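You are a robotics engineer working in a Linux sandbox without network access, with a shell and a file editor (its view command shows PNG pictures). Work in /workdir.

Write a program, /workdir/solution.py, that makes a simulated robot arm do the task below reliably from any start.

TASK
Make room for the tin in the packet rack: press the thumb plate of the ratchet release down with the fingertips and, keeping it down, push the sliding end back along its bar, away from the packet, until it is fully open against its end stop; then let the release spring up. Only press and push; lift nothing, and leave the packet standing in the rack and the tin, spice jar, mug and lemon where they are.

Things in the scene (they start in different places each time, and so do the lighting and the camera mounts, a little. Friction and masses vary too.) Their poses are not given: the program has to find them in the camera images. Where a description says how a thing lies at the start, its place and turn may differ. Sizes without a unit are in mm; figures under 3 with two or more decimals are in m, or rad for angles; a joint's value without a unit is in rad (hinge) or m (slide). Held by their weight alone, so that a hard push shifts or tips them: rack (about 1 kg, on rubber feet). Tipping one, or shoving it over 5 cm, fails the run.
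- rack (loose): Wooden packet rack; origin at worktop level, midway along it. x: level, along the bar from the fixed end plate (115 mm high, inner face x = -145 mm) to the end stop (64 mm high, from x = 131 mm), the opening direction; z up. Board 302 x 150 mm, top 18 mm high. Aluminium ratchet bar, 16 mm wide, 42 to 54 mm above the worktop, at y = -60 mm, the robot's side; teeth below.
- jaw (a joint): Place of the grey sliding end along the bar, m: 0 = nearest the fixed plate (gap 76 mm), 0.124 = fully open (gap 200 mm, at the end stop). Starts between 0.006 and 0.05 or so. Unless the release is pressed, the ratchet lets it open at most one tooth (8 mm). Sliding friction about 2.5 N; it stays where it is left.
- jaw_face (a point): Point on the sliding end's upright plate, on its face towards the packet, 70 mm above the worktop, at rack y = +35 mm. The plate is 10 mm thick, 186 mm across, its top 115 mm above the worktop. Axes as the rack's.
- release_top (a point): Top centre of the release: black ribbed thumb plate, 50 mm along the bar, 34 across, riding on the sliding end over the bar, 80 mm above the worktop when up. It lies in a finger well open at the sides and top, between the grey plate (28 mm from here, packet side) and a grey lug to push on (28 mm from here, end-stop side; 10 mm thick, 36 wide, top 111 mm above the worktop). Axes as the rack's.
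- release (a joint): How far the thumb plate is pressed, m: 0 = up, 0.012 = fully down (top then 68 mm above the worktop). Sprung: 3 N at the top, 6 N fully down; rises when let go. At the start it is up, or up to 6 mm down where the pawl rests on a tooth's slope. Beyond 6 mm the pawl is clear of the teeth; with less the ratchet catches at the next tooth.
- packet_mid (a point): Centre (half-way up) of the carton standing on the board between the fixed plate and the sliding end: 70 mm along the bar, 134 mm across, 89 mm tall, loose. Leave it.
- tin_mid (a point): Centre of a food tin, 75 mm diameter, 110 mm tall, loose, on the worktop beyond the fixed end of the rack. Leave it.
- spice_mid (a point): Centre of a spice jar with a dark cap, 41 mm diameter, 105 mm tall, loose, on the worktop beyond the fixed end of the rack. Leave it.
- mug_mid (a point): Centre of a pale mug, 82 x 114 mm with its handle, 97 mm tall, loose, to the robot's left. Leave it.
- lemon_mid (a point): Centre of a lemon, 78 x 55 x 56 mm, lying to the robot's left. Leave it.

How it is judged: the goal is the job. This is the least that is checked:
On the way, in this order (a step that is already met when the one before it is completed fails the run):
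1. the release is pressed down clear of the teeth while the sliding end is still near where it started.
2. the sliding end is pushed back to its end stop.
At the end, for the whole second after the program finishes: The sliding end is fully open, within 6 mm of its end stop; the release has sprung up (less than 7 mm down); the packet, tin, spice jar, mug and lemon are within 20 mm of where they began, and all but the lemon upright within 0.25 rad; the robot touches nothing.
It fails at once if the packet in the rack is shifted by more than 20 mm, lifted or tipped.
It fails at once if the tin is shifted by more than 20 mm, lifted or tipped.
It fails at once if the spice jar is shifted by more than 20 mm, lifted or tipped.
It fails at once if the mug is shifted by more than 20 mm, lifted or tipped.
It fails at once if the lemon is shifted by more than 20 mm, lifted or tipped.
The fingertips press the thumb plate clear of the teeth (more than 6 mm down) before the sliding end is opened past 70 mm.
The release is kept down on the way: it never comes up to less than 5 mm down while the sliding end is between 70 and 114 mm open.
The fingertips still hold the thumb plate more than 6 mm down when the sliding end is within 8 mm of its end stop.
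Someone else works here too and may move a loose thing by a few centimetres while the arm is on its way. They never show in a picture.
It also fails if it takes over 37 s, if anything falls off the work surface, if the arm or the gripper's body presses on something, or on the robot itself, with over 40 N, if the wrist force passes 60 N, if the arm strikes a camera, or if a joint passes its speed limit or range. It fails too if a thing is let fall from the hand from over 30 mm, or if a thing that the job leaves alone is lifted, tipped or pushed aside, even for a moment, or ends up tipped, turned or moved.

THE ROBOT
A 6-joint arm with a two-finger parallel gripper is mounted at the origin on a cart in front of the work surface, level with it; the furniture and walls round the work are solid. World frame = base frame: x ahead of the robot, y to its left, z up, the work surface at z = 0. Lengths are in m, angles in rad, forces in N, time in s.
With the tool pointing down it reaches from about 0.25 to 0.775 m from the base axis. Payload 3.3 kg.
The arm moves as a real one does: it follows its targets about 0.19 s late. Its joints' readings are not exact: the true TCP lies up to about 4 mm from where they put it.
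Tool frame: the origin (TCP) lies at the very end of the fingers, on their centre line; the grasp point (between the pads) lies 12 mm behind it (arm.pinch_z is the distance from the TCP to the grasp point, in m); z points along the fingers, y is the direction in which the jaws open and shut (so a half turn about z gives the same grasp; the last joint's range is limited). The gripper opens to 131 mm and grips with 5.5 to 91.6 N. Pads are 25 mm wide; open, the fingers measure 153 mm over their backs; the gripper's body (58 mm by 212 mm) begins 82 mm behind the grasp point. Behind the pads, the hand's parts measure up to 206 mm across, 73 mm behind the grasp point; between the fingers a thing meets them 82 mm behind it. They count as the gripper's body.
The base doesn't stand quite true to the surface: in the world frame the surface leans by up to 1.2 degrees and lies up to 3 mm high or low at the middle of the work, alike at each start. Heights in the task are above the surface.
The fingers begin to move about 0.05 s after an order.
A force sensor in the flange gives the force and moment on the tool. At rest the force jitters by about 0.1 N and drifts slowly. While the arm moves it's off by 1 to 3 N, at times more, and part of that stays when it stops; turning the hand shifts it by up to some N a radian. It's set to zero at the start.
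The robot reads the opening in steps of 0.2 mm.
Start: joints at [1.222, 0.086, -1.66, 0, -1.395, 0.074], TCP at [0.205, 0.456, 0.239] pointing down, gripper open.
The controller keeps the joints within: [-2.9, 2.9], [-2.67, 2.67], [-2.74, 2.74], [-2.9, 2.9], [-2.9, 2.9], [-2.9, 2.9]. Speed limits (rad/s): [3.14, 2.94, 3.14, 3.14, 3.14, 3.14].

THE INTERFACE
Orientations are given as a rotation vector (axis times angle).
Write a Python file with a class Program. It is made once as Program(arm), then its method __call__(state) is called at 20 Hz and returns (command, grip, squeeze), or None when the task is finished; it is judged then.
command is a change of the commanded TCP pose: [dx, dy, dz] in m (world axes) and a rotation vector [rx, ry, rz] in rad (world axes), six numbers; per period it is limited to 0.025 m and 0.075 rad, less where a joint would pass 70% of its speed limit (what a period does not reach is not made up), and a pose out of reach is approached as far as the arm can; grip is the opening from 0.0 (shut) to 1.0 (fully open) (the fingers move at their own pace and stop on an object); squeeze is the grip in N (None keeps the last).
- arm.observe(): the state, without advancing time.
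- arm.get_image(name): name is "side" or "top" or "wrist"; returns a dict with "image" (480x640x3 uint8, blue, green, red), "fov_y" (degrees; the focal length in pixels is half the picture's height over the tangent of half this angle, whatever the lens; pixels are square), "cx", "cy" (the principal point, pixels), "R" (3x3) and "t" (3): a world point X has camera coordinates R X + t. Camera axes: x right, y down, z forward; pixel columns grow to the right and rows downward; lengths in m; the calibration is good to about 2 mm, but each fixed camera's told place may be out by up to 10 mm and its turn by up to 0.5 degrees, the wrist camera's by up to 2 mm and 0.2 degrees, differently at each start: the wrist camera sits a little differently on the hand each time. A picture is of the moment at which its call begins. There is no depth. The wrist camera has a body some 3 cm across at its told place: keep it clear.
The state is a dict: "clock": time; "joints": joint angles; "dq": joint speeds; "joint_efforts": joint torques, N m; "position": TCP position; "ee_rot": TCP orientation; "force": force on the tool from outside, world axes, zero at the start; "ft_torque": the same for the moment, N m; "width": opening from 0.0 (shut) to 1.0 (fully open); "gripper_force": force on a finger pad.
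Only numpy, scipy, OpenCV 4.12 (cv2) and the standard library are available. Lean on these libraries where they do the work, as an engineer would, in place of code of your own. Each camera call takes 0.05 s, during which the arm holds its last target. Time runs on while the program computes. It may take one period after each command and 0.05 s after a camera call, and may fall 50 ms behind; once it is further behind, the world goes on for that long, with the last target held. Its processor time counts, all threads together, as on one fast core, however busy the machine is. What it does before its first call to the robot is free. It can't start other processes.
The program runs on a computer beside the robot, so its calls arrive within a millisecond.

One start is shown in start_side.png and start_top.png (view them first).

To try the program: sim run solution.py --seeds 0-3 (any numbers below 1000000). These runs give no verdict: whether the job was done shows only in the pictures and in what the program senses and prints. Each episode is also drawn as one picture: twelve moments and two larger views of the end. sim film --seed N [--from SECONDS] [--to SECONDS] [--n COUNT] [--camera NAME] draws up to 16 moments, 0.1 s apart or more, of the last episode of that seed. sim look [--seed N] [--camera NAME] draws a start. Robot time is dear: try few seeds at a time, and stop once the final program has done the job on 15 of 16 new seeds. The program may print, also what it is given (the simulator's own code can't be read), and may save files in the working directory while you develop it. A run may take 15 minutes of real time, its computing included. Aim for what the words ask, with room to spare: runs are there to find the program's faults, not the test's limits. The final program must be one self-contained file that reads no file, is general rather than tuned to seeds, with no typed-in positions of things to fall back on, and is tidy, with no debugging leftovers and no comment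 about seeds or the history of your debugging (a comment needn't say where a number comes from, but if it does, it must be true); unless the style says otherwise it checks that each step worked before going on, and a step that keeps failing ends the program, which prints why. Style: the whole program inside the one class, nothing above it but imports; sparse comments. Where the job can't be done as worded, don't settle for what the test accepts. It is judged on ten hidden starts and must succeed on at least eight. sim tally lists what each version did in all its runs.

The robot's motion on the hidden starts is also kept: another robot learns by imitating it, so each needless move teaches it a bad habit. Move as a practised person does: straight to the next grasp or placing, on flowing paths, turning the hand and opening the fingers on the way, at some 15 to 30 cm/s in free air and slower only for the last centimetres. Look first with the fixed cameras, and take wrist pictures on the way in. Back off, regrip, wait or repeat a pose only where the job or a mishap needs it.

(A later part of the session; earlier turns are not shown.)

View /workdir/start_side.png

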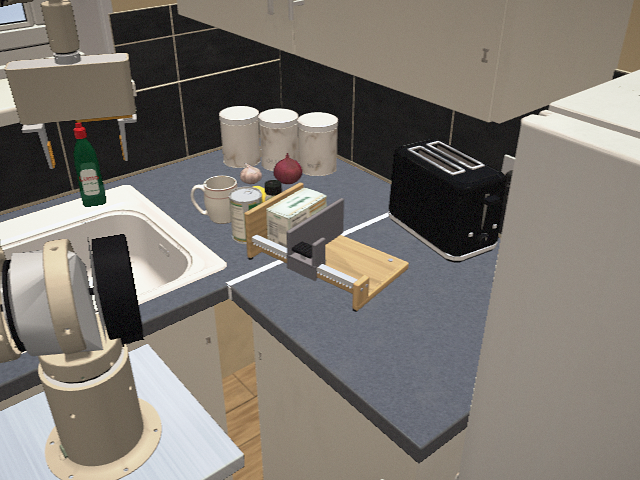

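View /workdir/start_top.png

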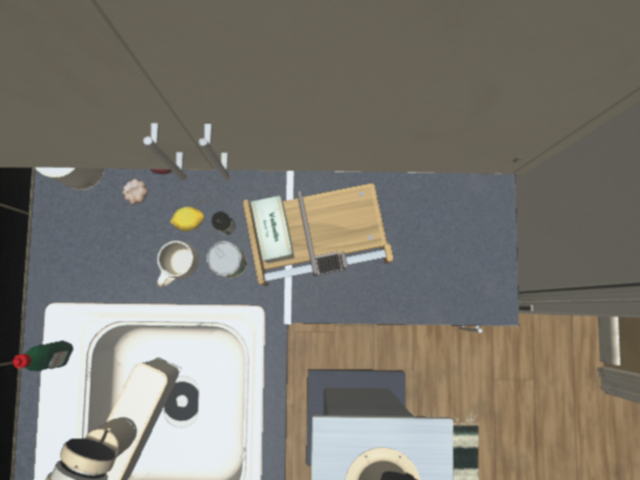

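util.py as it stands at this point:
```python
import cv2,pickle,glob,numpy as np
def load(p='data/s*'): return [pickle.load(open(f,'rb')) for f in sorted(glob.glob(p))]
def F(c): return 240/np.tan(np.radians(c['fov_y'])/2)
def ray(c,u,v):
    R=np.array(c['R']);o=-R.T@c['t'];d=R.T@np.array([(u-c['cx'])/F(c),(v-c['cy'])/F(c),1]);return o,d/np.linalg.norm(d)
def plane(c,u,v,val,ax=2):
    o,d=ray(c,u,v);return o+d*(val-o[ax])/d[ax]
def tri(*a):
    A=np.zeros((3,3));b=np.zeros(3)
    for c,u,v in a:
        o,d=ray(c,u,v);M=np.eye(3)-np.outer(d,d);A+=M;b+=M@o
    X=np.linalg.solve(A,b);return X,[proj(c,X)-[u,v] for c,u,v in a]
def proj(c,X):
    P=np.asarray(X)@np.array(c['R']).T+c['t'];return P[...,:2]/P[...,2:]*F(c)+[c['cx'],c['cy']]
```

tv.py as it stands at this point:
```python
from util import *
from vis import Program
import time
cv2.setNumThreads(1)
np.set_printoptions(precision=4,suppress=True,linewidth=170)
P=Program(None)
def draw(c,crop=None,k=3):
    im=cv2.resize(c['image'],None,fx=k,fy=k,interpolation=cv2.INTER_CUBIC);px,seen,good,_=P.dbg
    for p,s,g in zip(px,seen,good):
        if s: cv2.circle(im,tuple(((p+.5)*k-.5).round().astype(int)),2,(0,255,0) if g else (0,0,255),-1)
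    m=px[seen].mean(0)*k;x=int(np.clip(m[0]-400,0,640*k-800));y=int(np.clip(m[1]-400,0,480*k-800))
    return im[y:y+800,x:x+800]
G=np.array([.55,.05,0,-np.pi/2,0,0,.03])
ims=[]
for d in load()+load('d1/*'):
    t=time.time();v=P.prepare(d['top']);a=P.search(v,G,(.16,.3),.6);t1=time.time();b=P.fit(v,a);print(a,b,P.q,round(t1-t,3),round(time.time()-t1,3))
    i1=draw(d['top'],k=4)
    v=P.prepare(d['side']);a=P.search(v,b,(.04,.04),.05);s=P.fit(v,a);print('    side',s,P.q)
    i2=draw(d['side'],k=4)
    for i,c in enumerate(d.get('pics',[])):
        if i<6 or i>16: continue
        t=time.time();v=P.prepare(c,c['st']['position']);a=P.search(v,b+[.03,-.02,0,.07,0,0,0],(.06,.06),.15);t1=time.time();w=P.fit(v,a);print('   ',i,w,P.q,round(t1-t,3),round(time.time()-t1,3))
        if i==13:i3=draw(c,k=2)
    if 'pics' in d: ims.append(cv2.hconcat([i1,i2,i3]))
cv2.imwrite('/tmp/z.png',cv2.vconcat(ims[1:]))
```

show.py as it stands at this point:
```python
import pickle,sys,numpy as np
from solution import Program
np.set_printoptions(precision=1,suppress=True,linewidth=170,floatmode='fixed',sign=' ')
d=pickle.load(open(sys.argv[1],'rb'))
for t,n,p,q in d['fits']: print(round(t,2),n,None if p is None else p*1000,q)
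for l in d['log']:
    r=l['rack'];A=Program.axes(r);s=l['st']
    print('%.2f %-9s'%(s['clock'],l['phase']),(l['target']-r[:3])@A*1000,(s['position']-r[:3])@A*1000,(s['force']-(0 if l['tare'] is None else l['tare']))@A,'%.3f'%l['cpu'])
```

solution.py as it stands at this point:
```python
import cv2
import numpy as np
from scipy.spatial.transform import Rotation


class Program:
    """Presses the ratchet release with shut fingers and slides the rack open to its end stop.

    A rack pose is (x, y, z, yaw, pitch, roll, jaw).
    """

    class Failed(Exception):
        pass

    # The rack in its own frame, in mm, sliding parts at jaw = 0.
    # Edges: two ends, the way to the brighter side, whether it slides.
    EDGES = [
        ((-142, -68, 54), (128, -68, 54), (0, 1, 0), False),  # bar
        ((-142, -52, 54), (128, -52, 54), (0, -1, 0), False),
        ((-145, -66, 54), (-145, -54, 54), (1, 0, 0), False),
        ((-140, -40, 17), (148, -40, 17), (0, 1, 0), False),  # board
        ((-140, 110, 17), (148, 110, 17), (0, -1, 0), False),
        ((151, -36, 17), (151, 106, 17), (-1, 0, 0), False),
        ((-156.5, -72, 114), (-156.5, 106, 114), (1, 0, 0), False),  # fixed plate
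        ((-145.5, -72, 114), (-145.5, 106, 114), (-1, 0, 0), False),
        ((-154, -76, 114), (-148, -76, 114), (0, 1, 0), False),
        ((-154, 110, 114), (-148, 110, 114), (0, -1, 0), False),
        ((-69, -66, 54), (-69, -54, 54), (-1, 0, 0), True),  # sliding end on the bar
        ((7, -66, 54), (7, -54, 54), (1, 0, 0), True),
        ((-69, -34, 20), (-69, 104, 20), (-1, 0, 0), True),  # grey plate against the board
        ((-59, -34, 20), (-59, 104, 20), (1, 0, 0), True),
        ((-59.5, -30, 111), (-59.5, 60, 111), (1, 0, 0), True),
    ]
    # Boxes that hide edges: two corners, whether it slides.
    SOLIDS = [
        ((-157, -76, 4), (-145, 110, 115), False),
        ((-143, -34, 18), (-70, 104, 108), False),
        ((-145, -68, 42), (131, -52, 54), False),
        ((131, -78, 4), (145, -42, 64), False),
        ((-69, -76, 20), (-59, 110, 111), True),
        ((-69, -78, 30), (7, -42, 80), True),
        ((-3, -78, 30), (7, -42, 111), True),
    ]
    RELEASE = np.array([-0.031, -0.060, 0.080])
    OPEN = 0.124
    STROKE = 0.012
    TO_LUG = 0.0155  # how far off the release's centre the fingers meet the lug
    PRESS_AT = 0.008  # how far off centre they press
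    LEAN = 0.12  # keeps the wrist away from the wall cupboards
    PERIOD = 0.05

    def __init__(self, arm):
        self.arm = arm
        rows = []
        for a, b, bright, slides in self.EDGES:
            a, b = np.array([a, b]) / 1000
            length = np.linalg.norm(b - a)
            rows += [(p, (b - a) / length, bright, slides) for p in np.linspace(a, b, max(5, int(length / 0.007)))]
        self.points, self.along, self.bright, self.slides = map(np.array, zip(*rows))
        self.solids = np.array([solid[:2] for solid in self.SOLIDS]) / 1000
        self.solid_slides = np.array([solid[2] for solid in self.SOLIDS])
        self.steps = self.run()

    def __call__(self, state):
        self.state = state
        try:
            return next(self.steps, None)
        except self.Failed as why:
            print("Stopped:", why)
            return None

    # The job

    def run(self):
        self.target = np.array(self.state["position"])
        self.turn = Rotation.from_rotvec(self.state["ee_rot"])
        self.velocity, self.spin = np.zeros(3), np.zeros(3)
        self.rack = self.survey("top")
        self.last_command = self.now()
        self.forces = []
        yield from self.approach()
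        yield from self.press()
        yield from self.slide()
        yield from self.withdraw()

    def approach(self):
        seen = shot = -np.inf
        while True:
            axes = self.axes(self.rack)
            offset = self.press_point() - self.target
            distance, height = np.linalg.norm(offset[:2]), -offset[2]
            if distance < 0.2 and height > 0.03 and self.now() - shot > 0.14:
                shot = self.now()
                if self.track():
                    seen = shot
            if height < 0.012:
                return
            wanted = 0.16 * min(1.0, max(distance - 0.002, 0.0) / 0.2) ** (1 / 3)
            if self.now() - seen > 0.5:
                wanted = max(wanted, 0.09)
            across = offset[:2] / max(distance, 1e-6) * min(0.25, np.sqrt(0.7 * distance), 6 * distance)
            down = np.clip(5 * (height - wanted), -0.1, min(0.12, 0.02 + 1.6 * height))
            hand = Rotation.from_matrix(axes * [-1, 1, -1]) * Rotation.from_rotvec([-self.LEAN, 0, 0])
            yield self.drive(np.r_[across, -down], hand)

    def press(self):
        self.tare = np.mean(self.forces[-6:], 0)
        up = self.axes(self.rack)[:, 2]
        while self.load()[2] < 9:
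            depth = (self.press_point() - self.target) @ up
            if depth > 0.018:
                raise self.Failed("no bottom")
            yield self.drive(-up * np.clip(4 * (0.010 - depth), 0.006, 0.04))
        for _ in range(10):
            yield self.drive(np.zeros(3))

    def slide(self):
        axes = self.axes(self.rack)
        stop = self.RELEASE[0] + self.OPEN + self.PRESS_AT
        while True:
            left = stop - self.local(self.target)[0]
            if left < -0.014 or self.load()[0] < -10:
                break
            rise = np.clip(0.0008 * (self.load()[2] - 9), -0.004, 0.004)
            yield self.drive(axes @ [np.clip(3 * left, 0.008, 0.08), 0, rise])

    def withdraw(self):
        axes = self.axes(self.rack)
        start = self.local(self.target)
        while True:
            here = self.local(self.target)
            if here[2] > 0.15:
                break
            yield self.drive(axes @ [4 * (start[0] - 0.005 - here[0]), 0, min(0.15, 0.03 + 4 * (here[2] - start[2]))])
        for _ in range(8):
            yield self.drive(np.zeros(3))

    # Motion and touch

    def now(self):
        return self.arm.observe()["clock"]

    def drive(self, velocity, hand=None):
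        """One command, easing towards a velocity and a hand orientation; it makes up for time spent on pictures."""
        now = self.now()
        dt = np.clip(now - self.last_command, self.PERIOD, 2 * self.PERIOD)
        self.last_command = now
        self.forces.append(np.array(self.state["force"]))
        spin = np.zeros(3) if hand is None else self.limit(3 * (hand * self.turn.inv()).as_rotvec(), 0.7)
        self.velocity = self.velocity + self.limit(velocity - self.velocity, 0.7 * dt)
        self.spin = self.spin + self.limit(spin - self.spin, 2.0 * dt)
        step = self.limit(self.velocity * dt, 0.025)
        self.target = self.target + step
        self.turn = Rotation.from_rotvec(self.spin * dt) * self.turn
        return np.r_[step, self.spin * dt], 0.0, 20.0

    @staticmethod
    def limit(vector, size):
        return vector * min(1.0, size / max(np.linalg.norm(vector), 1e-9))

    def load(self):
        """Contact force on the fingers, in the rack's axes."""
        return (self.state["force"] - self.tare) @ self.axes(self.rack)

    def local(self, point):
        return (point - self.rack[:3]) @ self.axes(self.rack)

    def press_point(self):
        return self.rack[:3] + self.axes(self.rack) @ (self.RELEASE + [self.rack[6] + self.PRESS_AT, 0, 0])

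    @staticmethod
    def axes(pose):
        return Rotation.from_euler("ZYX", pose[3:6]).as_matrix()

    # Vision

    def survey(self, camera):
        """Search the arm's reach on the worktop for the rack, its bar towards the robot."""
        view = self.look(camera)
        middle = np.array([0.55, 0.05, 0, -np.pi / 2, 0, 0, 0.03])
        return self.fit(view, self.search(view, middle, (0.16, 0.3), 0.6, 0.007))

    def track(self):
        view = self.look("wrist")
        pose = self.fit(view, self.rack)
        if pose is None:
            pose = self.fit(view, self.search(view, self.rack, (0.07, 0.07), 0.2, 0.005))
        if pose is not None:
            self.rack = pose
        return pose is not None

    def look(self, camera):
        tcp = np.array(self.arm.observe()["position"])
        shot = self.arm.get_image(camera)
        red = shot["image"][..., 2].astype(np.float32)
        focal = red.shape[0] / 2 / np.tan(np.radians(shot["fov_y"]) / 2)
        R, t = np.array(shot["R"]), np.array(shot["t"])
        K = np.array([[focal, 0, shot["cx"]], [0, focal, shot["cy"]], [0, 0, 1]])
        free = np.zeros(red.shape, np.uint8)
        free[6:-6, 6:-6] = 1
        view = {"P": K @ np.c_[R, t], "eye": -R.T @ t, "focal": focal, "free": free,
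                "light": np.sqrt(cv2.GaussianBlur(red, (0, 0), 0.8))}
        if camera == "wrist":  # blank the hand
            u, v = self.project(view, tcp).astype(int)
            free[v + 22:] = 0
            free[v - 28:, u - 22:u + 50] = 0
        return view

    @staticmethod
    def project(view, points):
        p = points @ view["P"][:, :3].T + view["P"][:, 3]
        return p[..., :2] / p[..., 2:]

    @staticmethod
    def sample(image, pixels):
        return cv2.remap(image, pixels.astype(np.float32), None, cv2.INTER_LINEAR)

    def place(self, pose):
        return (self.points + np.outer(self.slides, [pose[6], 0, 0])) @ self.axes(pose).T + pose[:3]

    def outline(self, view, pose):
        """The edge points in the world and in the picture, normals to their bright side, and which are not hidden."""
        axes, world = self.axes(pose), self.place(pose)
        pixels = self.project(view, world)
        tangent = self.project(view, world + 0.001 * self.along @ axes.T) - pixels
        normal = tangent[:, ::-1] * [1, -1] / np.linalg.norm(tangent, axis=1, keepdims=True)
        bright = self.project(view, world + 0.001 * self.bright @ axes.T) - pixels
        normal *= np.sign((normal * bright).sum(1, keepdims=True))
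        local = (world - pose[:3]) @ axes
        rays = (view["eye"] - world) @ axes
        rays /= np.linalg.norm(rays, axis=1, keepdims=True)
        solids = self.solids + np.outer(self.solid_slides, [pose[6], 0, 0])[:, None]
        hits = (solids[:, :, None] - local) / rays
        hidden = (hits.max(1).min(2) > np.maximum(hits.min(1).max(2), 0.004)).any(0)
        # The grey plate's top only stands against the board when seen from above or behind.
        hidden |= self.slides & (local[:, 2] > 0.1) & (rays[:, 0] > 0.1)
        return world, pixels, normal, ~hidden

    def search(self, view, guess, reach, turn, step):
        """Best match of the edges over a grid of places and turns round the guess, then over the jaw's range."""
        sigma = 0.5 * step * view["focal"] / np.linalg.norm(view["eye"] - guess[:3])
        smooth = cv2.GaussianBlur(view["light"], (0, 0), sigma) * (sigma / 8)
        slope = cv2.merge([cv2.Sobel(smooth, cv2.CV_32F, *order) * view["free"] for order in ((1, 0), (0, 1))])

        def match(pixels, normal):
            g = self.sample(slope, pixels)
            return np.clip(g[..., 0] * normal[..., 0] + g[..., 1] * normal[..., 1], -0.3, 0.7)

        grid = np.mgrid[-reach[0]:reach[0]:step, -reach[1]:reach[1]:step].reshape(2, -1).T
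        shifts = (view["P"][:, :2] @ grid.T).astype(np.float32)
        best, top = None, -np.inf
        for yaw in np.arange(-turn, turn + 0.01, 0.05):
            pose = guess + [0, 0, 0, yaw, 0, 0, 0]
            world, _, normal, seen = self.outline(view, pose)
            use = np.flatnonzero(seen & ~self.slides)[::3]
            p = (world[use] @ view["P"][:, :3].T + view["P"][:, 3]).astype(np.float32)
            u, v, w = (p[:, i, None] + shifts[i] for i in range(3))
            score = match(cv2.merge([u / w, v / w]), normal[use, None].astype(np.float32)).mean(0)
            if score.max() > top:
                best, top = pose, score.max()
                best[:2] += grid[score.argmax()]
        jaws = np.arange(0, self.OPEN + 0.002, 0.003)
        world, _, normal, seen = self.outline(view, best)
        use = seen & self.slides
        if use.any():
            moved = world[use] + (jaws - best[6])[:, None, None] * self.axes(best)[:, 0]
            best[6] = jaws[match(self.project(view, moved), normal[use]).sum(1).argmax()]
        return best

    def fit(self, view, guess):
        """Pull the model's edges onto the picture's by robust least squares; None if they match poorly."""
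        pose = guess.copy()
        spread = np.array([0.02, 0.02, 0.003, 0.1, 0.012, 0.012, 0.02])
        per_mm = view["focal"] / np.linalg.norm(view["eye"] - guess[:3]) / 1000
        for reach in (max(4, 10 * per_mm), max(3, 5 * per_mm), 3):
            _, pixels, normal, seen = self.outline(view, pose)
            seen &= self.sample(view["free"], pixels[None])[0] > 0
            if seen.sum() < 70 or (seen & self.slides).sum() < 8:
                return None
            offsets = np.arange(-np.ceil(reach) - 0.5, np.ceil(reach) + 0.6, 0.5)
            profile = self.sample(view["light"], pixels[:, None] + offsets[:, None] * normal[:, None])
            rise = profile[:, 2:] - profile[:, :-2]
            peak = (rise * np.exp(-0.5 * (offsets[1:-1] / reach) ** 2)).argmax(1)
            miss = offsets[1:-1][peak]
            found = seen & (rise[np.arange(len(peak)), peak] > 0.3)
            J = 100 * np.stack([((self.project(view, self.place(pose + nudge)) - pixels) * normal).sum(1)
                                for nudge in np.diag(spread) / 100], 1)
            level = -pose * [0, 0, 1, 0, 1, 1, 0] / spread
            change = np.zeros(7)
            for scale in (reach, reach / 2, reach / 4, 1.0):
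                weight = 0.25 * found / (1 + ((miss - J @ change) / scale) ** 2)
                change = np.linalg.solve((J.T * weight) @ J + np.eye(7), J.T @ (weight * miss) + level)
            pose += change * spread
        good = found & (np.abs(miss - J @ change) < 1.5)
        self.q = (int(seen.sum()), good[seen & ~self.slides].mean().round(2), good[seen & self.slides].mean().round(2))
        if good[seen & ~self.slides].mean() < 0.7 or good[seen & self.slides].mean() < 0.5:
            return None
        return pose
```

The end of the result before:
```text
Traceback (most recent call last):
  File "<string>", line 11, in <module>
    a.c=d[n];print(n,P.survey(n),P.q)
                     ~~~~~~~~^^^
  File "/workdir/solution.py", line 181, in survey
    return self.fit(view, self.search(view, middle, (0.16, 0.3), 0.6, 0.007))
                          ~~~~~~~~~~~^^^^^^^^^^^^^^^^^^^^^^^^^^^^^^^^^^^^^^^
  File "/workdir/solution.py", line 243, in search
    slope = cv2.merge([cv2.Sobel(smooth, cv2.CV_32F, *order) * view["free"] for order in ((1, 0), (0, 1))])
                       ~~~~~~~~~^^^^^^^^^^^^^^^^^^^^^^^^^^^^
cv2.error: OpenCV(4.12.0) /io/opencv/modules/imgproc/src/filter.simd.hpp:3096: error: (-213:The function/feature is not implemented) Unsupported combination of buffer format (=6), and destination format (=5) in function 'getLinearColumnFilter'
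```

```bash
cd /workdir; sed -i 's/(0, 0), sigma) \* (sigma \/ 8)/(0, 0), sigma) * float(sigma \/ 8)/' solution.py; cat > tv.py <<'E'
from util import *
from solution import Program
class A:
  def observe(s): return s.c.get('st',{'position':[0,0,0]})
  def get_image(s,n): return s.c
a=A();P=Program(a)
np.set_printoptions(precision=4,suppress=True)
for d in load()+load('d1/*'):
  for n in ('top','side'):
    a.c=d[n];print(n,P.survey(n),getattr(P,'q',''))
  a.c=d['top'];P.rack=P.survey('top')
  for c in d.get('pics',[])[8:17]:
    a.c=c;print('  ',P.track(),P.rack,getattr(P,'q',''))
print(P.project(P.look('wrist'),c['st']['position']))
E
python3 tv.py | sed 's/np.float64//g'
```

```text
top [ 0.4956  0.1576 -0.0008 -1.8083  0.0138  0.0009  0.0192] (230, (0.97), (1.0))
side [ 0.4994  0.1732 -0.001  -1.8073 -0.0082  0.0048  0.0081] (173, (0.93), (0.76))
top [ 0.5533 -0.0789 -0.0008 -1.7918  0.0089 -0.0009  0.0091] (200, (0.98), (0.89))
side [ 0.5442 -0.0758 -0.0046 -1.7963 -0.0217 -0.0068 -0.0003] (181, (0.83), (0.74))
top [ 0.5569  0.1395 -0.0017 -1.1938  0.0069 -0.0024  0.05  ] (227, (0.94), (1.0))
side None (227, (0.94), (1.0))
top [ 0.5327  0.1768 -0.0023 -1.3399  0.0101 -0.0034  0.0488] (231, (0.9), (1.0))
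side [ 0.54    0.1505 -0.002  -1.3356 -0.0033 -0.0081  0.0394] (173, (0.9), (1.0))
top [ 0.5148 -0.089  -0.0016 -1.7656  0.0093  0.0009  0.0438] (217, (0.98), (0.97))
side [ 0.5207 -0.0798 -0.0011 -1.7586 -0.0057  0.0047  0.0337] (176, (0.88), (0.79))
top [ 0.5819  0.1488 -0.0021 -1.2231  0.0071 -0.0048  0.0494] (227, (0.84), (1.0))
side [ 0.5863  0.1417 -0.0048 -1.2196 -0.0117 -0.0073  0.0472] (192, (0.95), (0.88))
top [ 0.5819  0.1488 -0.0021 -1.2231  0.0071 -0.0048  0.0494] (227, (0.84), (1.0))
side [ 0.5863  0.1417 -0.0048 -1.2196 -0.0117 -0.0073  0.0472] (192, (0.95), (0.88))
   True [ 0.5866  0.1423 -0.0026 -1.2168 -0.0045 -0.0081  0.0544] (124, (0.96), (0.9))
   True [ 0.5866  0.1422 -0.0027 -1.2188 -0.0068 -0.0104  0.053 ] (123, (0.98), (0.73))
   True [ 0.5867  0.142  -0.0024 -1.2213 -0.011  -0.0097  0.0511] (140, (0.96), (0.82))
   True [ 0.5867  0.1424 -0.0022 -1.221  -0.0107 -0.0101  0.0508] (159, (0.98), (0.71))
   True [ 0.5869  0.1428 -0.0025 -1.222  -0.0104 -0.0079  0.05  ] (165, (0.97), (0.91))
   True [ 0.5869  0.1432 -0.0026 -1.2224 -0.0091 -0.0074  0.05  ] (164, (0.98), (0.94))
   True [ 0.5869  0.1432 -0.0023 -1.2225 -0.009  -0.0089  0.0496] (167, (0.98), (0.94))
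   True [ 0.587   0.1433 -0.0023 -1.2224 -0.0089 -0.0079  0.0496] (167, (0.98), (0.92))
   True [ 0.5872  0.1436 -0.0029 -1.222  -0.0096 -0.0075  0.0499] (150, (0.98), (0.92))
top [ 0.5569  0.1395 -0.0017 -1.1938  0.0069 -0.0024  0.05  ] (227, (0.94), (1.0))
side None (227, (0.94), (1.0))
   True [ 0.554   0.1442 -0.0018 -1.2    -0.0037 -0.0077  0.0539] (124, (0.98), (0.76))
   True [ 0.5541  0.1442 -0.0018 -1.2028 -0.0083 -0.0089  0.0522] (132, (0.98), (0.61))
   True [ 0.554   0.1447 -0.0014 -1.2044 -0.011  -0.0078  0.0513] (152, (0.98), (0.65))
   True [ 0.5542  0.1452 -0.0015 -1.2033 -0.0085 -0.0067  0.0502] (166, (0.95), (0.97))
   True [ 0.5542  0.1456 -0.0013 -1.2039 -0.0082 -0.0062  0.0499] (168, (0.97), (0.94))
   True [ 0.5541  0.1459 -0.001  -1.2046 -0.0078 -0.0062  0.0496] (169, (0.97), (0.92))
   True [ 0.5541  0.146  -0.0008 -1.2044 -0.007  -0.007   0.0494] (156, (0.98), (0.94))
   True [ 0.5543  0.1462 -0.0013 -1.2047 -0.0107 -0.0057  0.0498] (130, (0.96), (0.94))
   True [ 0.5544  0.1471 -0.002  -1.2027 -0.0108 -0.0036  0.0507] (113, (0.96), (0.94))
top [ 0.5148 -0.089  -0.0016 -1.7656  0.0093  0.0009  0.0438] (217, (0.98), (0.97))
side [ 0.5207 -0.0798 -0.0011 -1.7586 -0.0057  0.0047  0.0337] (176, (0.88), (0.79))
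   False [ 0.5148 -0.089  -0.0016 -1.7656  0.0093  0.0009  0.0438] (217, (0.98), (0.97))
   True [ 0.5136 -0.0905 -0.0003 -1.7649 -0.001  -0.0041  0.0456] (112, (0.84), (0.95))
   True [ 0.5137 -0.0904  0.0001 -1.7668 -0.0053 -0.0032  0.0438] (117, (0.92), (0.66))
   True [ 0.5145 -0.0907 -0.0004 -1.7695 -0.0103  0.0045  0.0418] (158, (1.0), (0.83))
   True [ 0.5143 -0.0902  0.0004 -1.7698 -0.0095  0.0012  0.0412] (162, (1.0), (0.89))
   True [ 0.5143 -0.09    0.0008 -1.7691 -0.0101 -0.0009  0.0407] (164, (1.0), (0.94))
   True [ 0.5144 -0.0898  0.0009 -1.7688 -0.0099 -0.0017  0.0406] (165, (1.0), (0.94))
   True [ 0.5148 -0.0896  0.0004 -1.7688 -0.0106 -0.0001  0.0408] (141, (1.0), (0.94))
   True [ 0.5149 -0.0896  0.0001 -1.7691 -0.0112  0.0022  0.0408] (131, (1.0), (0.94))
[360.0519 294.0182]
```

```bash
cd /workdir; cat > t2.py <<'E'
from util import *
import solution
from solution import Program
class A:
  def observe(s): return s.c.get('st',{'position':[0,0,0]})
  def get_image(s,n): return s.c
a=A();E0=list(Program.EDGES);S0=list(Program.SOLIDS)
np.set_printoptions(precision=1,suppress=True,linewidth=150)
for z in (24,27,30,33):
  E=list(E0);E[12]=((-69,-34,z),(-69,104,z),(-1,0,0),True);E[13]=((-59,-34,z),(-59,104,z),(1,0,0),True);Program.EDGES=E
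  S=list(S0);S[4]=((-69,-76,z),(-59,110,111),True);Program.SOLIDS=S
  P=Program(a);print(z)
  for d in load()[:2]+load('d1/*'):
    a.c=d['top'];P.rack=P.survey('top');o=[P.rack[6]];q=[P.q[2]]
    a.c=d['side'];v=P.look('side');r=P.fit(v,P.search(v,P.rack,(.04,.04),.05,.005));o.append(r[6] if r is not None else np.nan);q.append(P.q[2])
    for c in d.get('pics',[])[8:17]:
      a.c=c;P.track();o.append(P.rack[6]);q.append(P.q[2])
    print(np.array(o)*1000,np.array(q)*10)
E
python3 t2.py
```

```text
24
[19.1 14.2] [10. 10.]
[9.4 3.4] [10. 10.]
[49.4 47.7 51.8 50.9 50.1 49.7 49.5 49.5 49.4 49.2 49.4] [10.  10.   9.1  9.3  9.3  9.4  9.4  9.4  9.4  9.2  9.2]
[49.9 45.3 51.1 50.5 50.2 49.5 49.4 49.1 49.1 49.5 50.3] [10.  10.   9.6  9.7  9.7  9.7  9.4  9.4  9.4  9.4  9.4]
[43.4 37.7 43.4 43.1 41.9 41.1 40.7 40.4 40.3 40.3 40.4] [ 9.7 10.  10.   8.3  8.7  9.2  9.2  9.4  9.4  9.4  9.4]
27
[19.1 17.4] [10. 10.]
[9.2 7.4] [10. 10.]
[49.2 48.  50.3 50.2 49.7 49.4 49.3 49.2 49.1 48.9 48.9] [10.  10.   9.1  9.3  9.3  9.4  9.4  9.4  9.4  9.2  9.2]
[49.7 46.  50.4 50.2 49.8 49.1 49.1 48.9 48.9 49.1 50. ] [10.  10.   9.7  9.7  9.7  9.4  9.4  9.4  9.4  9.4  9.4]
[43.5 40.1 43.5 41.8 41.3 40.8 40.4 40.1 40.  40.  40. ] [ 9.4 10.  10.  10.   8.7  9.2  9.2  9.4  9.4  9.4  9.4]
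30
[19.2 20.9] [10. 10.]
[9.2 9.9] [10. 10.]
[49.1 49.2 49.  49.5 49.4 49.  48.8 49.  48.8 48.5 48.4] [10.  10.   9.2  9.3  9.3  9.4  9.4  9.4  9.4  9.2  9.2]
[49.7 47.6 49.7 49.7 49.5 48.9 48.8 48.6 48.7 48.8 49.6] [10.  10.   9.7  9.7  9.7  9.7  9.4  9.4  9.4  9.4  9.4]
[43.  42.5 43.  40.9 40.9 40.4 40.1 39.9 39.8 39.7 39.8] [ 9.7  9.5  9.5 10.   8.7  9.2  9.2  9.4  9.4  9.4  9.4]
33
[19.2 25.9] [10.   7.6]
[ 9.3 12.4] [10. 10.]
[48.9 49.8 46.9 47.8 48.7 48.4 48.6 48.6 48.5 47.8 47.9] [10.  10.   7.3  6.8  9.3  9.4  9.4  9.4  9.4  9.2  9.2]
[49.7 48.4 48.1 48.9 49.  48.6 48.6 48.4 48.5 48.4 49.3] [10.  10.   8.   9.7  9.7  9.4  9.4  9.4  9.4  9.4  9.4]
[42.8 45.8 42.8 39.7 40.1 40.1 39.7 39.7 39.6 39.3 39.4] [ 9.7  7.9  7.9 10.   8.7  9.2  9.2  9.4  9.4  9.2  9.4]
```

```bash
cd /workdir; sed -i 's/((-69, -34, 20), (-69, 104, 20)/((-69, -34, 30), (-69, 104, 30)/; s/((-59, -34, 20), (-59, 104, 20)/((-59, -34, 30), (-59, 104, 30)/; s/((-69, -76, 20), (-59, 110, 111)/((-69, -76, 30), (-59, 110, 111)/' solution.py
cat solution.py hook.py > dev.py; sim run dev.py --seeds 0; python3 show.py $(ls -t logs/*|head -1) | sed 's/np.float64//g'
```

```text
seed 0: ran (10.68 s, 0.13 s of it while the program computed)
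  peaks (forces smoothed over 0.04 s; joint_speed as a share of its limit): {'wrist_N': 39.92, 'joint_speed': 0.22}
  printed:
    logs/1799217119_1301.pkl t=9.23 [ 5.4670e-01 -8.0400e-02  7.0000e-04 -1.7922e+00 -3.8000e-03 -3.9000e-03
      8.1000e-03]
seed 0 drawn, picture: /workdir/pics/film_10_0.png
1 run
0.18 top [  553.3   -79.0    -0.8 -1791.4     8.6    -0.9     9.2] (200, (0.98), (1.0))
1.98 wrist None None
1.98 wrist None None
2.13 wrist None None
2.13 wrist None None
2.28 wrist [  546.7   -81.7    -0.6 -1787.7    -1.6    -3.2     9.2] (89, (0.9), (0.67))
2.43 wrist [  545.6   -80.8    -0.1 -1790.5    -0.2    -4.8     8.7] (98, (1.0), (0.79))
2.58 wrist [  546.2   -80.4     0.0 -1790.0     2.0    -2.7     8.6] (121, (0.8), (0.89))
2.73 wrist [  545.8   -80.0     1.5 -1790.7     3.1    -4.9     7.8] (132, (0.99), (0.89))
2.88 wrist [  545.8   -80.1     1.9 -1791.2     2.0    -6.6     7.6] (135, (0.98), (0.95))
3.03 wrist [  546.2   -80.3     1.2 -1791.1    -2.3    -6.5     7.8] (139, (0.99), (0.9))
3.18 wrist [  546.4   -80.4     1.2 -1791.9    -3.6    -4.6     7.9] (152, (0.99), (1.0))
3.33 wrist [  546.7   -80.4     0.7 -1792.2    -3.8    -3.9     8.1] (142, (1.0), (1.0))
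0.00 approach  [-446.3 -455.9  234.7] [-447.6 -457.0  234.7] [ 0.0  0.0  0.0] 0.405
0.23 approach  [-443.7 -453.5  234.8] [-447.6 -457.0  234.7] [ 0.0 -0.0 -0.1] 0.002
0.28 approach  [-439.9 -449.9  235.0] [-447.6 -457.1  234.7] [ 0.2  0.1 -0.0] 0.002
0.33 approach  [-434.7 -445.2  235.2] [-447.6 -457.0  235.0] [ 0.3 -0.7 -0.5] 0.002
0.38 approach  [-428.3 -439.3  235.4] [-447.2 -456.4  235.8] [-1.0 -1.7  0.6] 0.002
0.43 approach  [-420.5 -432.2  235.7] [-445.0 -454.4  236.3] [-0.3 -1.3  0.2] 0.002
0.48 approach  [-411.5 -423.9  235.9] [-441.5 -451.1  236.4] [-1.3 -0.7 -0.3] 0.002
0.53 approach  [-402.3 -415.5  236.1] [-436.7 -446.7  236.3] [-2.0 -1.6 -2.1] 0.001
0.58 approach  [-393.1 -407.0  236.2] [-430.6 -441.4  236.3] [-0.8 -3.9 -1.6] 0.002
0.63 approach  [-383.9 -398.6  236.4] [-423.6 -435.1  236.5] [-1.9 -2.4 -1.1] 0.002
0.68 approach  [-374.7 -390.1  236.5] [-415.9 -428.0  236.8] [-1.2 -4.0 -0.3] 0.002
0.73 approach  [-365.5 -381.7  236.6] [-407.6 -420.3  237.2] [ 0.3 -2.3 -0.7] 0.002
0.78 approach  [-356.3 -373.2  236.7] [-399.0 -412.3  237.5] [-0.6 -3.4  0.2] 0.001
0.83 approach  [-347.1 -364.8  236.8] [-390.1 -404.0  237.8] [ 0.7 -3.4  0.6] 0.002
0.88 approach  [-337.9 -356.3  236.9] [-381.1 -395.7  238.0] [ 1.0 -2.7 -1.0] 0.002
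0.93 approach  [-328.7 -347.8  237.0] [-372.0 -387.3  238.2] [ 0.5 -2.0 -2.0] 0.002
0.98 approach  [-319.4 -339.4  237.1] [-362.9 -378.8  238.4] [ 0.6 -2.2 -1.6] 0.002
1.03 approach  [-310.2 -330.9  237.2] [-353.8 -370.3  238.5] [-1.2 -1.8  0.9] 0.002
1.08 approach  [-301.0 -322.5  237.3] [-344.6 -361.9  238.6] [-1.4 -2.5  0.1] 0.002
1.13 approach  [-291.8 -314.0  237.4] [-335.5 -353.4  238.7] [-1.4 -1.5 -1.0] 0.002
1.18 approach  [-282.6 -305.6  237.5] [-326.3 -344.9  238.8] [-0.2 -1.4 -0.4] 0.002
1.23 approach  [-273.4 -297.1  237.6] [-317.1 -336.4  238.9] [-0.4 -1.9 -0.9] 0.002
1.28 approach  [-264.2 -288.7  237.7] [-308.0 -328.0  239.0] [-0.1 -3.5  0.1] 0.001
1.33 approach  [-255.0 -280.2  237.7] [-298.8 -319.4  239.1] [-0.1 -3.6 -0.8] 0.002
1.38 approach  [-245.8 -271.8  237.8] [-289.5 -310.8  239.2] [-2.6 -1.5 -0.7] 0.002
1.43 approach  [-236.6 -263.3  237.9] [-280.2 -302.1  239.4] [ 0.8 -1.4 -0.7] 0.002
1.48 approach  [-227.4 -254.9  238.0] [-270.8 -293.2  239.6] [-0.6 -1.8  0.0] 0.002
1.53 approach  [-218.1 -246.4  238.1] [-261.4 -284.4  239.8] [-0.6 -3.6 -1.0] 0.002
1.58 approach  [-208.9 -238.0  238.2] [-252.1 -275.7  239.9] [-1.3 -1.8  0.1] 0.002
1.63 approach  [-199.7 -229.5  238.3] [-242.9 -267.3  240.0] [-0.1 -1.5  0.9] 0.003
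1.68 approach  [-190.5 -221.1  238.4] [-233.7 -259.0  240.0] [ 0.2 -2.6 -0.6] 0.002
1.73 approach  [-181.3 -212.6  238.4] [-224.5 -250.5  240.1] [-1.4 -0.8 -0.7] 0.002
1.78 approach  [-172.1 -204.2  238.5] [-215.3 -242.1  240.2] [-0.5 -4.2 -0.4] 0.002
1.83 approach  [-162.9 -195.7  238.6] [-206.0 -233.8  240.2] [-0.8 -2.2 -0.7] 0.001
1.88 approach  [-153.7 -187.3  238.6] [-196.4 -225.7  240.2] [-0.1 -1.2 -1.0] 0.002
1.93 approach  [-135.3 -170.4  236.9] [-186.7 -218.0  240.0] [-0.6 -0.9  0.2] 0.056
2.03 approach  [-126.1 -161.9  234.7] [-168.4 -202.8  239.9] [-0.6 -0.8 -0.3] 0.002
2.08 approach  [-108.0 -145.4  229.6] [-160.5 -195.6  239.8] [-0.7 -3.2 -0.4] 0.056
2.18 approach  [ -98.8 -137.0  226.2] [-142.9 -178.9  238.7] [ 0.1 -2.8 -0.5] 0.002
2.23 approach  [ -83.4 -115.1  219.5] [-136.7 -165.3  238.2] [-1.4 -3.3  0.5] 0.023
2.33 approach  [ -73.6 -107.4  214.9] [-118.4 -148.4  233.8] [-1.5 -1.4 -0.5] 0.001
2.38 approach  [-54.9 -92.5 204.2] [-109.0 -140.2  230.2] [-0.1 -3.4 -1.1] 0.029
2.48 approach  [-47.0 -86.3 198.5] [ -90.6 -123.5  223.4] [ 0.9 -1.8 -1.3] 0.002
2.53 approach  [-33.6 -75.8 186.5] [ -81.9 -116.2  219.5] [ 0.3 -5.4  0.7] 0.028
2.63 approach  [-28.3 -71.5 180.5] [ -63.7 -101.1  210.2] [ 0.9 -0.8 -0.5] 0.002
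2.68 approach  [-19.9 -64.7 166.9] [-55.6 -95.0 203.5] [ 0.2 -2.4 -1.1] 0.032
2.78 approach  [-17.2 -62.3 160.9] [-40.8 -83.1 192.1] [-0.0 -0.0 -2.5] 0.003
2.83 approach  [-16.0 -61.3 148.4] [-34.6 -78.9 185.9] [-0.8 -1.8 -0.2] 0.021
2.93 approach  [-15.8 -61.0 142.4] [-24.9 -70.3 174.0] [-0.4 -1.1 -0.4] 0.002
2.98 approach  [-15.2 -61.0 131.2] [-21.3 -67.2 169.4] [ 1.4 -2.2 -0.3] 0.031
3.08 approach  [-15.2 -60.8 126.1] [-18.3 -61.3 158.4] [-1.0 -0.6  0.4] 0.003
3.13 approach  [-15.0 -60.4 116.9] [-17.2 -60.6 152.3] [ 0.9 -1.7  0.1] 0.028
3.23 approach  [-15.0 -60.3 112.9] [-16.3 -60.5 138.9] [ 0.6 -0.9 -1.1] 0.002
3.28 approach  [-14.9 -60.4 106.2] [-15.8 -61.0 133.6] [ 0.3 -1.8 -0.4] 0.019
3.38 approach  [-14.9 -60.3 103.1] [-15.9 -60.8 123.0] [ 0.1 -1.7 -1.0] 0.001
3.43 approach  [-14.9 -60.2 100.3] [-16.0 -60.8 118.6] [ 0.2 -2.5  0.1] 0.002
3.48 approach  [-14.9 -60.2  97.7] [-16.1 -60.5 114.4] [-0.9 -2.3 -0.2] 0.001
3.53 approach  [-14.9 -60.1  95.2] [-16.1 -60.4 110.3] [-0.8 -1.5 -1.6] 0.001
3.58 approach  [-14.9 -60.1  93.0] [-15.8 -60.4 106.6] [ 0.1 -1.8 -0.6] 0.001
3.63 approach  [-14.9 -60.1  91.0] [-15.4 -60.3 103.2] [ 0.9 -2.0 -1.9] 0.001
3.68 press     [-14.9 -60.1  89.0] [-15.2 -60.3 100.3] [-0.0  0.1  0.6] 0.001
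3.73 press     [-14.9 -60.1  87.0] [-15.0 -60.1  97.6] [-0.1  0.2 -0.0] 0.001
3.78 press     [-14.9 -60.1  85.0] [-14.9 -60.0  95.3] [ 0.7  0.4  1.0] 0.001
3.83 press     [-14.9 -60.1  83.0] [-14.8 -60.0  93.0] [ 0.6  0.6  1.0] 0.001
3.88 press     [-14.9 -60.1  81.0] [-14.7 -59.9  90.9] [ 0.4  0.7  0.5] 0.001
3.93 press     [-14.9 -60.1  79.0] [-14.6 -59.8  88.9] [-0.3 -0.9  0.0] 0.001
3.98 press     [-14.9 -60.1  77.2] [-14.6 -59.8  86.8] [-0.1 -0.6  1.2] 0.000
4.03 press     [-14.9 -60.1  75.7] [-14.6 -59.8  84.8] [-0.5 -0.6  1.4] 0.001
4.08 press     [-14.9 -60.1  74.6] [-14.6 -59.8  82.9] [ 0.0 -0.5  3.6] 0.001
4.13 press     [-14.9 -60.1  73.7] [-14.6 -59.8  81.0] [ 1.2 -0.1  4.1] 0.002
4.18 press     [-14.9 -60.1  72.9] [-14.6 -59.8  79.3] [ 0.2 -0.7  4.1] 0.001
4.23 press     [-14.9 -60.1  72.4] [-14.5 -59.8  77.8] [ 0.4 -0.2  5.0] 0.001
4.28 press     [-14.9 -60.1  71.9] [-14.5 -59.8  76.4] [-0.1 -0.5  4.7] 0.001
4.33 press     [-14.9 -60.1  71.5] [-14.5 -59.8  75.3] [ 0.0 -1.3  4.7] 0.001
4.38 press     [-14.9 -60.1  71.2] [-14.5 -59.7  74.5] [ 0.3 -1.8  4.8] 0.001
4.43 press     [-14.9 -60.1  70.9] [-14.5 -59.7  73.7] [-0.2 -1.4  5.2] 0.001
4.48 press     [-14.9 -60.1  70.6] [-14.5 -59.7  73.1] [-0.1 -1.1  5.8] 0.001
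4.53 press     [-14.9 -60.1  70.6] [-14.5 -59.7  72.7] [ 0.3 -1.8 10.1] 0.001
4.58 press     [-14.9 -60.1  70.6] [-14.4 -59.6  72.6] [-0.2 -3.5 15.2] 0.001
4.63 press     [-14.9 -60.1  70.6] [-14.4 -59.6  72.5] [-0.2 -4.7 16.6] 0.000
4.68 press     [-14.9 -60.1  70.6] [-14.4 -59.6  72.5] [ 0.4 -5.5 17.5] 0.001
4.73 press     [-14.9 -60.1  70.6] [-14.5 -59.5  72.5] [ 0.3 -5.6 18.0] 0.001
4.78 press     [-14.9 -60.1  70.6] [-14.5 -59.5  72.5] [ 0.4 -6.1 18.3] 0.001
4.83 press     [-14.9 -60.1  70.6] [-14.5 -59.5  72.5] [ 0.4 -6.2 18.8] 0.001
4.88 press     [-14.9 -60.1  70.6] [-14.5 -59.5  72.5] [ 0.4 -6.3 18.8] 0.001
4.93 press     [-14.9 -60.1  70.6] [-14.5 -59.5  72.5] [ 0.3 -6.3 18.9] 0.001
4.98 press     [-14.9 -60.1  70.6] [-14.5 -59.5  72.5] [ 0.3 -6.4 18.8] 0.001
5.03 slide     [-13.1 -60.1  70.7] [-14.5 -59.5  72.5] [ 0.5 -6.4 18.9] 0.001
5.08 slide     [ -9.6 -60.1  70.9] [-14.5 -59.5  72.5] [ 0.5 -6.4 19.1] 0.001
5.13 slide     [ -5.6 -60.1  71.1] [-14.5 -59.5  72.5] [ 0.6 -6.5 19.0] 0.001
5.18 slide     [ -1.6 -60.1  71.3] [-14.4 -59.5  72.5] [-0.2 -6.5 19.0] 0.001
5.23 slide     [  2.4 -60.1  71.5] [-13.7 -59.5  72.4] [-3.0 -6.2 21.9] 0.001
5.28 slide     [  6.4 -60.1  71.7] [-11.7 -59.4  72.3] [-3.3 -7.9 25.3] 0.001
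5.33 slide     [ 10.4 -60.1  71.9] [ -8.7 -59.3  72.2] [ -3.9 -11.7  30.6] 0.001
5.38 slide     [ 14.4 -60.1  72.1] [ -5.2 -59.1  72.1] [ -4.1 -14.8  37.3] 0.001
5.43 slide     [ 18.4 -60.1  72.3] [ -1.5 -59.0  72.2] [ -2.7 -16.0  37.3] 0.001
5.48 slide     [ 22.4 -60.1  72.5] [  2.2 -59.0  72.2] [ -2.8 -15.8  36.0] 0.001
5.53 slide     [ 26.4 -60.1  72.7] [  6.1 -59.0  72.3] [ -3.0 -14.5  34.5] 0.001
5.58 slide     [ 30.4 -60.1  72.9] [ 10.1 -59.0  72.4] [ -3.1 -14.9  33.1] 0.001
5.63 slide     [ 34.4 -60.1  73.1] [ 14.1 -59.0  72.4] [ -3.7 -14.9  31.3] 0.001
5.68 slide     [ 38.4 -60.1  73.3] [ 18.1 -59.0  72.5] [ -3.3 -13.1  30.8] 0.001
5.73 slide     [ 42.4 -60.1  73.5] [ 22.1 -59.0  72.5] [ -2.9 -12.2  30.8] 0.001
5.78 slide     [ 46.4 -60.1  73.7] [ 26.1 -59.0  72.6] [ -2.6 -12.7  28.6] 0.001
5.83 slide     [ 50.4 -60.1  73.9] [ 30.1 -58.9  72.7] [ -3.3 -12.2  26.4] 0.001
5.88 slide     [ 54.4 -60.1  74.1] [ 34.1 -59.0  72.7] [ -2.4 -10.9  26.0] 0.001
5.93 slide     [ 58.4 -60.1  74.3] [ 38.2 -59.0  72.8] [-3.7 -9.9 24.7] 0.001
5.98 slide     [ 62.4 -60.1  74.5] [ 42.2 -59.0  72.8] [-4.2 -9.7 24.7] 0.001
6.03 slide     [ 66.4 -60.1  74.7] [ 46.2 -59.0  72.9] [-3.7 -8.7 23.7] 0.001
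6.08 slide     [ 70.4 -60.1  74.9] [ 50.3 -59.1  72.9] [-4.5 -7.8 22.8] 0.001
6.13 slide     [ 74.4 -60.1  75.1] [ 54.4 -59.1  72.9] [-2.6 -6.3 23.8] 0.001
6.18 slide     [ 78.4 -60.1  75.3] [ 58.4 -59.2  72.9] [-3.1 -3.4 25.3] 0.001
6.23 slide     [ 81.8 -60.1  75.5] [ 62.5 -59.3  72.9] [-2.3 -2.0 24.2] 0.001
6.28 slide     [ 84.6 -60.1  75.7] [ 66.5 -59.3  73.1] [-3.1 -2.2 20.4] 0.001
6.33 slide     [ 87.1 -60.1  75.9] [ 70.4 -59.3  73.2] [-2.8 -0.8 17.9] 0.001
6.38 slide     [ 89.2 -60.1  76.1] [ 74.1 -59.3  73.3] [-2.6  0.6 14.4] 0.001
6.43 slide     [ 91.0 -60.1  76.1] [ 77.5 -59.3  73.4] [-2.7  0.8 10.3] 0.002
6.48 slide     [ 92.5 -60.1  76.1] [ 80.5 -59.3  73.6] [-2.4  1.6  7.6] 0.001
6.53 slide     [ 93.7 -60.1  75.9] [ 83.2 -59.4  73.7] [-1.7  2.5  5.6] 0.001
6.58 slide     [ 94.8 -60.1  75.8] [ 85.6 -59.4  73.9] [-2.7  2.7  5.6] 0.001
6.63 slide     [ 95.8 -60.1  75.7] [ 87.6 -59.4  74.1] [-2.9  2.7  5.8] 0.001
6.68 slide     [ 96.5 -60.1  75.5] [ 89.4 -59.4  74.3] [-3.3  3.4  5.7] 0.001
6.73 slide     [ 97.2 -60.1  75.4] [ 90.9 -59.4  74.4] [-2.7  2.8  5.4] 0.001
6.78 slide     [ 97.8 -60.1  75.2] [ 92.2 -59.3  74.5] [-2.4  1.8  5.3] 0.001
6.83 slide     [ 98.3 -60.1  75.1] [ 93.3 -59.3  74.6] [-2.7  2.3  5.2] 0.001
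6.88 slide     [ 98.7 -60.1  75.0] [ 94.2 -59.3  74.7] [-3.4  2.6  5.9] 0.001
6.93 slide     [ 99.1 -60.1  74.8] [ 95.0 -59.4  74.6] [-3.2  2.9  6.1] 0.001
6.98 slide     [ 99.5 -60.1  74.7] [ 95.7 -59.4  74.5] [-2.8  2.9  5.8] 0.001
7.03 slide     [ 99.9 -60.1  74.6] [ 96.3 -59.4  74.4] [-2.2  3.7  5.1] 0.001
7.08 slide     [100.3 -60.1  74.4] [ 96.8 -59.5  74.3] [-2.8  3.5  5.5] 0.001
7.13 slide     [100.7 -60.1  74.3] [ 97.2 -59.5  74.2] [-3.1  3.2  6.0] 0.001
7.18 slide     [101.1 -60.1  74.2] [ 97.7 -59.6  74.0] [-3.3  3.5  6.1] 0.001
7.23 slide     [101.5 -60.1  74.0] [ 98.1 -59.7  73.9] [-3.7  4.0  5.5] 0.001
7.28 slide     [101.9 -60.1  73.9] [ 98.5 -59.7  73.8] [-3.2  4.5  5.5] 0.001
7.33 slide     [102.3 -60.1  73.8] [ 98.9 -59.8  73.7] [-2.6  4.4  7.0] 0.001
7.38 slide     [102.7 -60.1  73.8] [ 99.3 -59.7  73.7] [-2.6  4.0  7.8] 0.001
7.43 slide     [103.1 -60.1  73.8] [ 99.7 -59.7  73.7] [-2.6  3.8  8.6] 0.001
7.48 slide     [103.5 -60.1  73.8] [100.2 -59.7  73.7] [-2.8  3.9  9.1] 0.001
7.53 slide     [103.9 -60.1  73.8] [100.6 -59.7  73.6] [-3.2  3.7  9.9] 0.001
7.58 slide     [104.3 -60.1  73.9] [101.0 -59.7  73.6] [-3.2  3.8 10.1] 0.001
7.63 slide     [104.7 -60.1  73.9] [101.4 -59.7  73.6] [-3.3  3.2 10.3] 0.002
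7.68 slide     [105.1 -60.1  74.0] [101.8 -59.7  73.6] [-3.2  2.8 10.6] 0.001
7.73 slide     [105.5 -60.1  74.0] [102.2 -59.6  73.7] [-3.8  2.9 10.2] 0.001
7.78 slide     [105.9 -60.1  74.0] [102.6 -59.6  73.7] [-3.9  3.1  9.7] 0.001
7.83 slide     [106.3 -60.1  74.1] [102.9 -59.6  73.7] [-5.7  2.9 10.2] 0.001
7.88 slide     [106.7 -60.1  74.2] [102.9 -59.6  73.6] [-6.2  2.7 11.0] 0.001
7.93 slide     [107.1 -60.1  74.2] [103.0 -59.6  73.6] [-8.2  2.6 10.5] 0.001
7.98 slide     [107.5 -60.1  74.3] [103.1 -59.6  73.6] [-8.9  2.2 10.7] 0.001
8.03 withdraw  [106.7 -60.1  75.6] [103.2 -59.6  73.6] [-10.2   1.9  10.8] 0.001
8.08 withdraw  [105.8 -60.1  77.4] [103.5 -59.5  73.6] [-9.9  2.2 10.3] 0.001
8.13 withdraw  [105.1 -60.1  79.5] [103.8 -59.5  73.7] [-8.3  2.1  8.5] 0.001
8.18 withdraw  [104.6 -60.1  82.0] [103.8 -59.5  73.8] [-7.4  2.2  7.3] 0.001
8.23 withdraw  [104.2 -60.1  85.1] [103.9 -59.7  73.9] [-3.9  3.6  6.1] 0.001
8.28 withdraw  [103.8 -60.1  88.7] [103.9 -59.9  74.3] [-2.5  4.3  5.3] 0.001
8.33 withdraw  [103.6 -60.1  93.1] [103.9 -60.2  75.3] [ 0.1  4.8  5.7] 0.001
8.38 withdraw  [103.3 -60.1  98.4] [103.9 -60.7  77.2] [ 0.2  3.2  4.6] 0.001
8.43 withdraw  [103.2 -60.1 104.7] [103.8 -61.3  80.3] [ 0.9  2.6  3.4] 0.001
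8.48 withdraw  [103.0 -60.1 112.2] [103.8 -61.6  84.3] [ 0.7  1.7  1.5] 0.001
8.53 withdraw  [102.9 -60.1 119.7] [103.8 -62.4  88.8] [-1.0 -0.1 -1.5] 0.001
8.58 withdraw  [102.8 -60.1 127.2] [103.8 -62.5  94.2] [ 0.2 -0.0 -1.9] 0.001
8.63 withdraw  [102.8 -60.1 134.7] [103.8 -62.1 100.6] [ 1.6  0.4 -1.5] 0.001
8.68 withdraw  [102.7 -60.1 142.2] [103.8 -61.5 107.9] [ 0.9  0.3 -1.3] 0.001
8.73 withdraw  [102.7 -60.1 149.7] [103.7 -60.9 115.5] [-0.7  1.6  0.6] 0.001
8.78 withdraw  [102.6 -60.1 157.2] [103.6 -60.4 123.1] [-0.2  2.0  0.3] 0.001
8.83 withdraw  [102.6 -60.1 163.0] [103.5 -60.3 130.5] [ 0.0 -0.2 -0.8] 0.001
8.88 withdraw  [102.6 -60.1 167.0] [103.4 -60.2 137.9] [-0.0 -0.2 -0.8] 0.001
8.93 withdraw  [102.6 -60.1 169.2] [103.4 -60.2 145.2] [ 0.8 -1.9  0.6] 0.001
8.98 withdraw  [102.6 -60.1 169.7] [103.3 -60.0 152.1] [ 0.8 -0.2  1.6] 0.001
9.03 withdraw  [102.6 -60.1 169.7] [103.2 -59.7 158.0] [ 1.5  0.3  2.3] 0.001
9.08 withdraw  [102.6 -60.1 169.7] [103.1 -59.5 162.7] [ 1.2 -0.9  1.6] 0.001
9.13 withdraw  [102.6 -60.1 169.7] [103.0 -59.4 165.8] [ 0.2  0.4  1.3] 0.001
9.18 withdraw  [102.6 -60.1 169.7] [102.8 -59.5 167.6] [ 0.2  0.4  1.2] 0.001
9.23           [102.6 -60.1 169.7] [102.7 -59.8 168.4] [ 0.3 -0.1  0.5] 0.000
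```

View /workdir/pics/film_10_0.png

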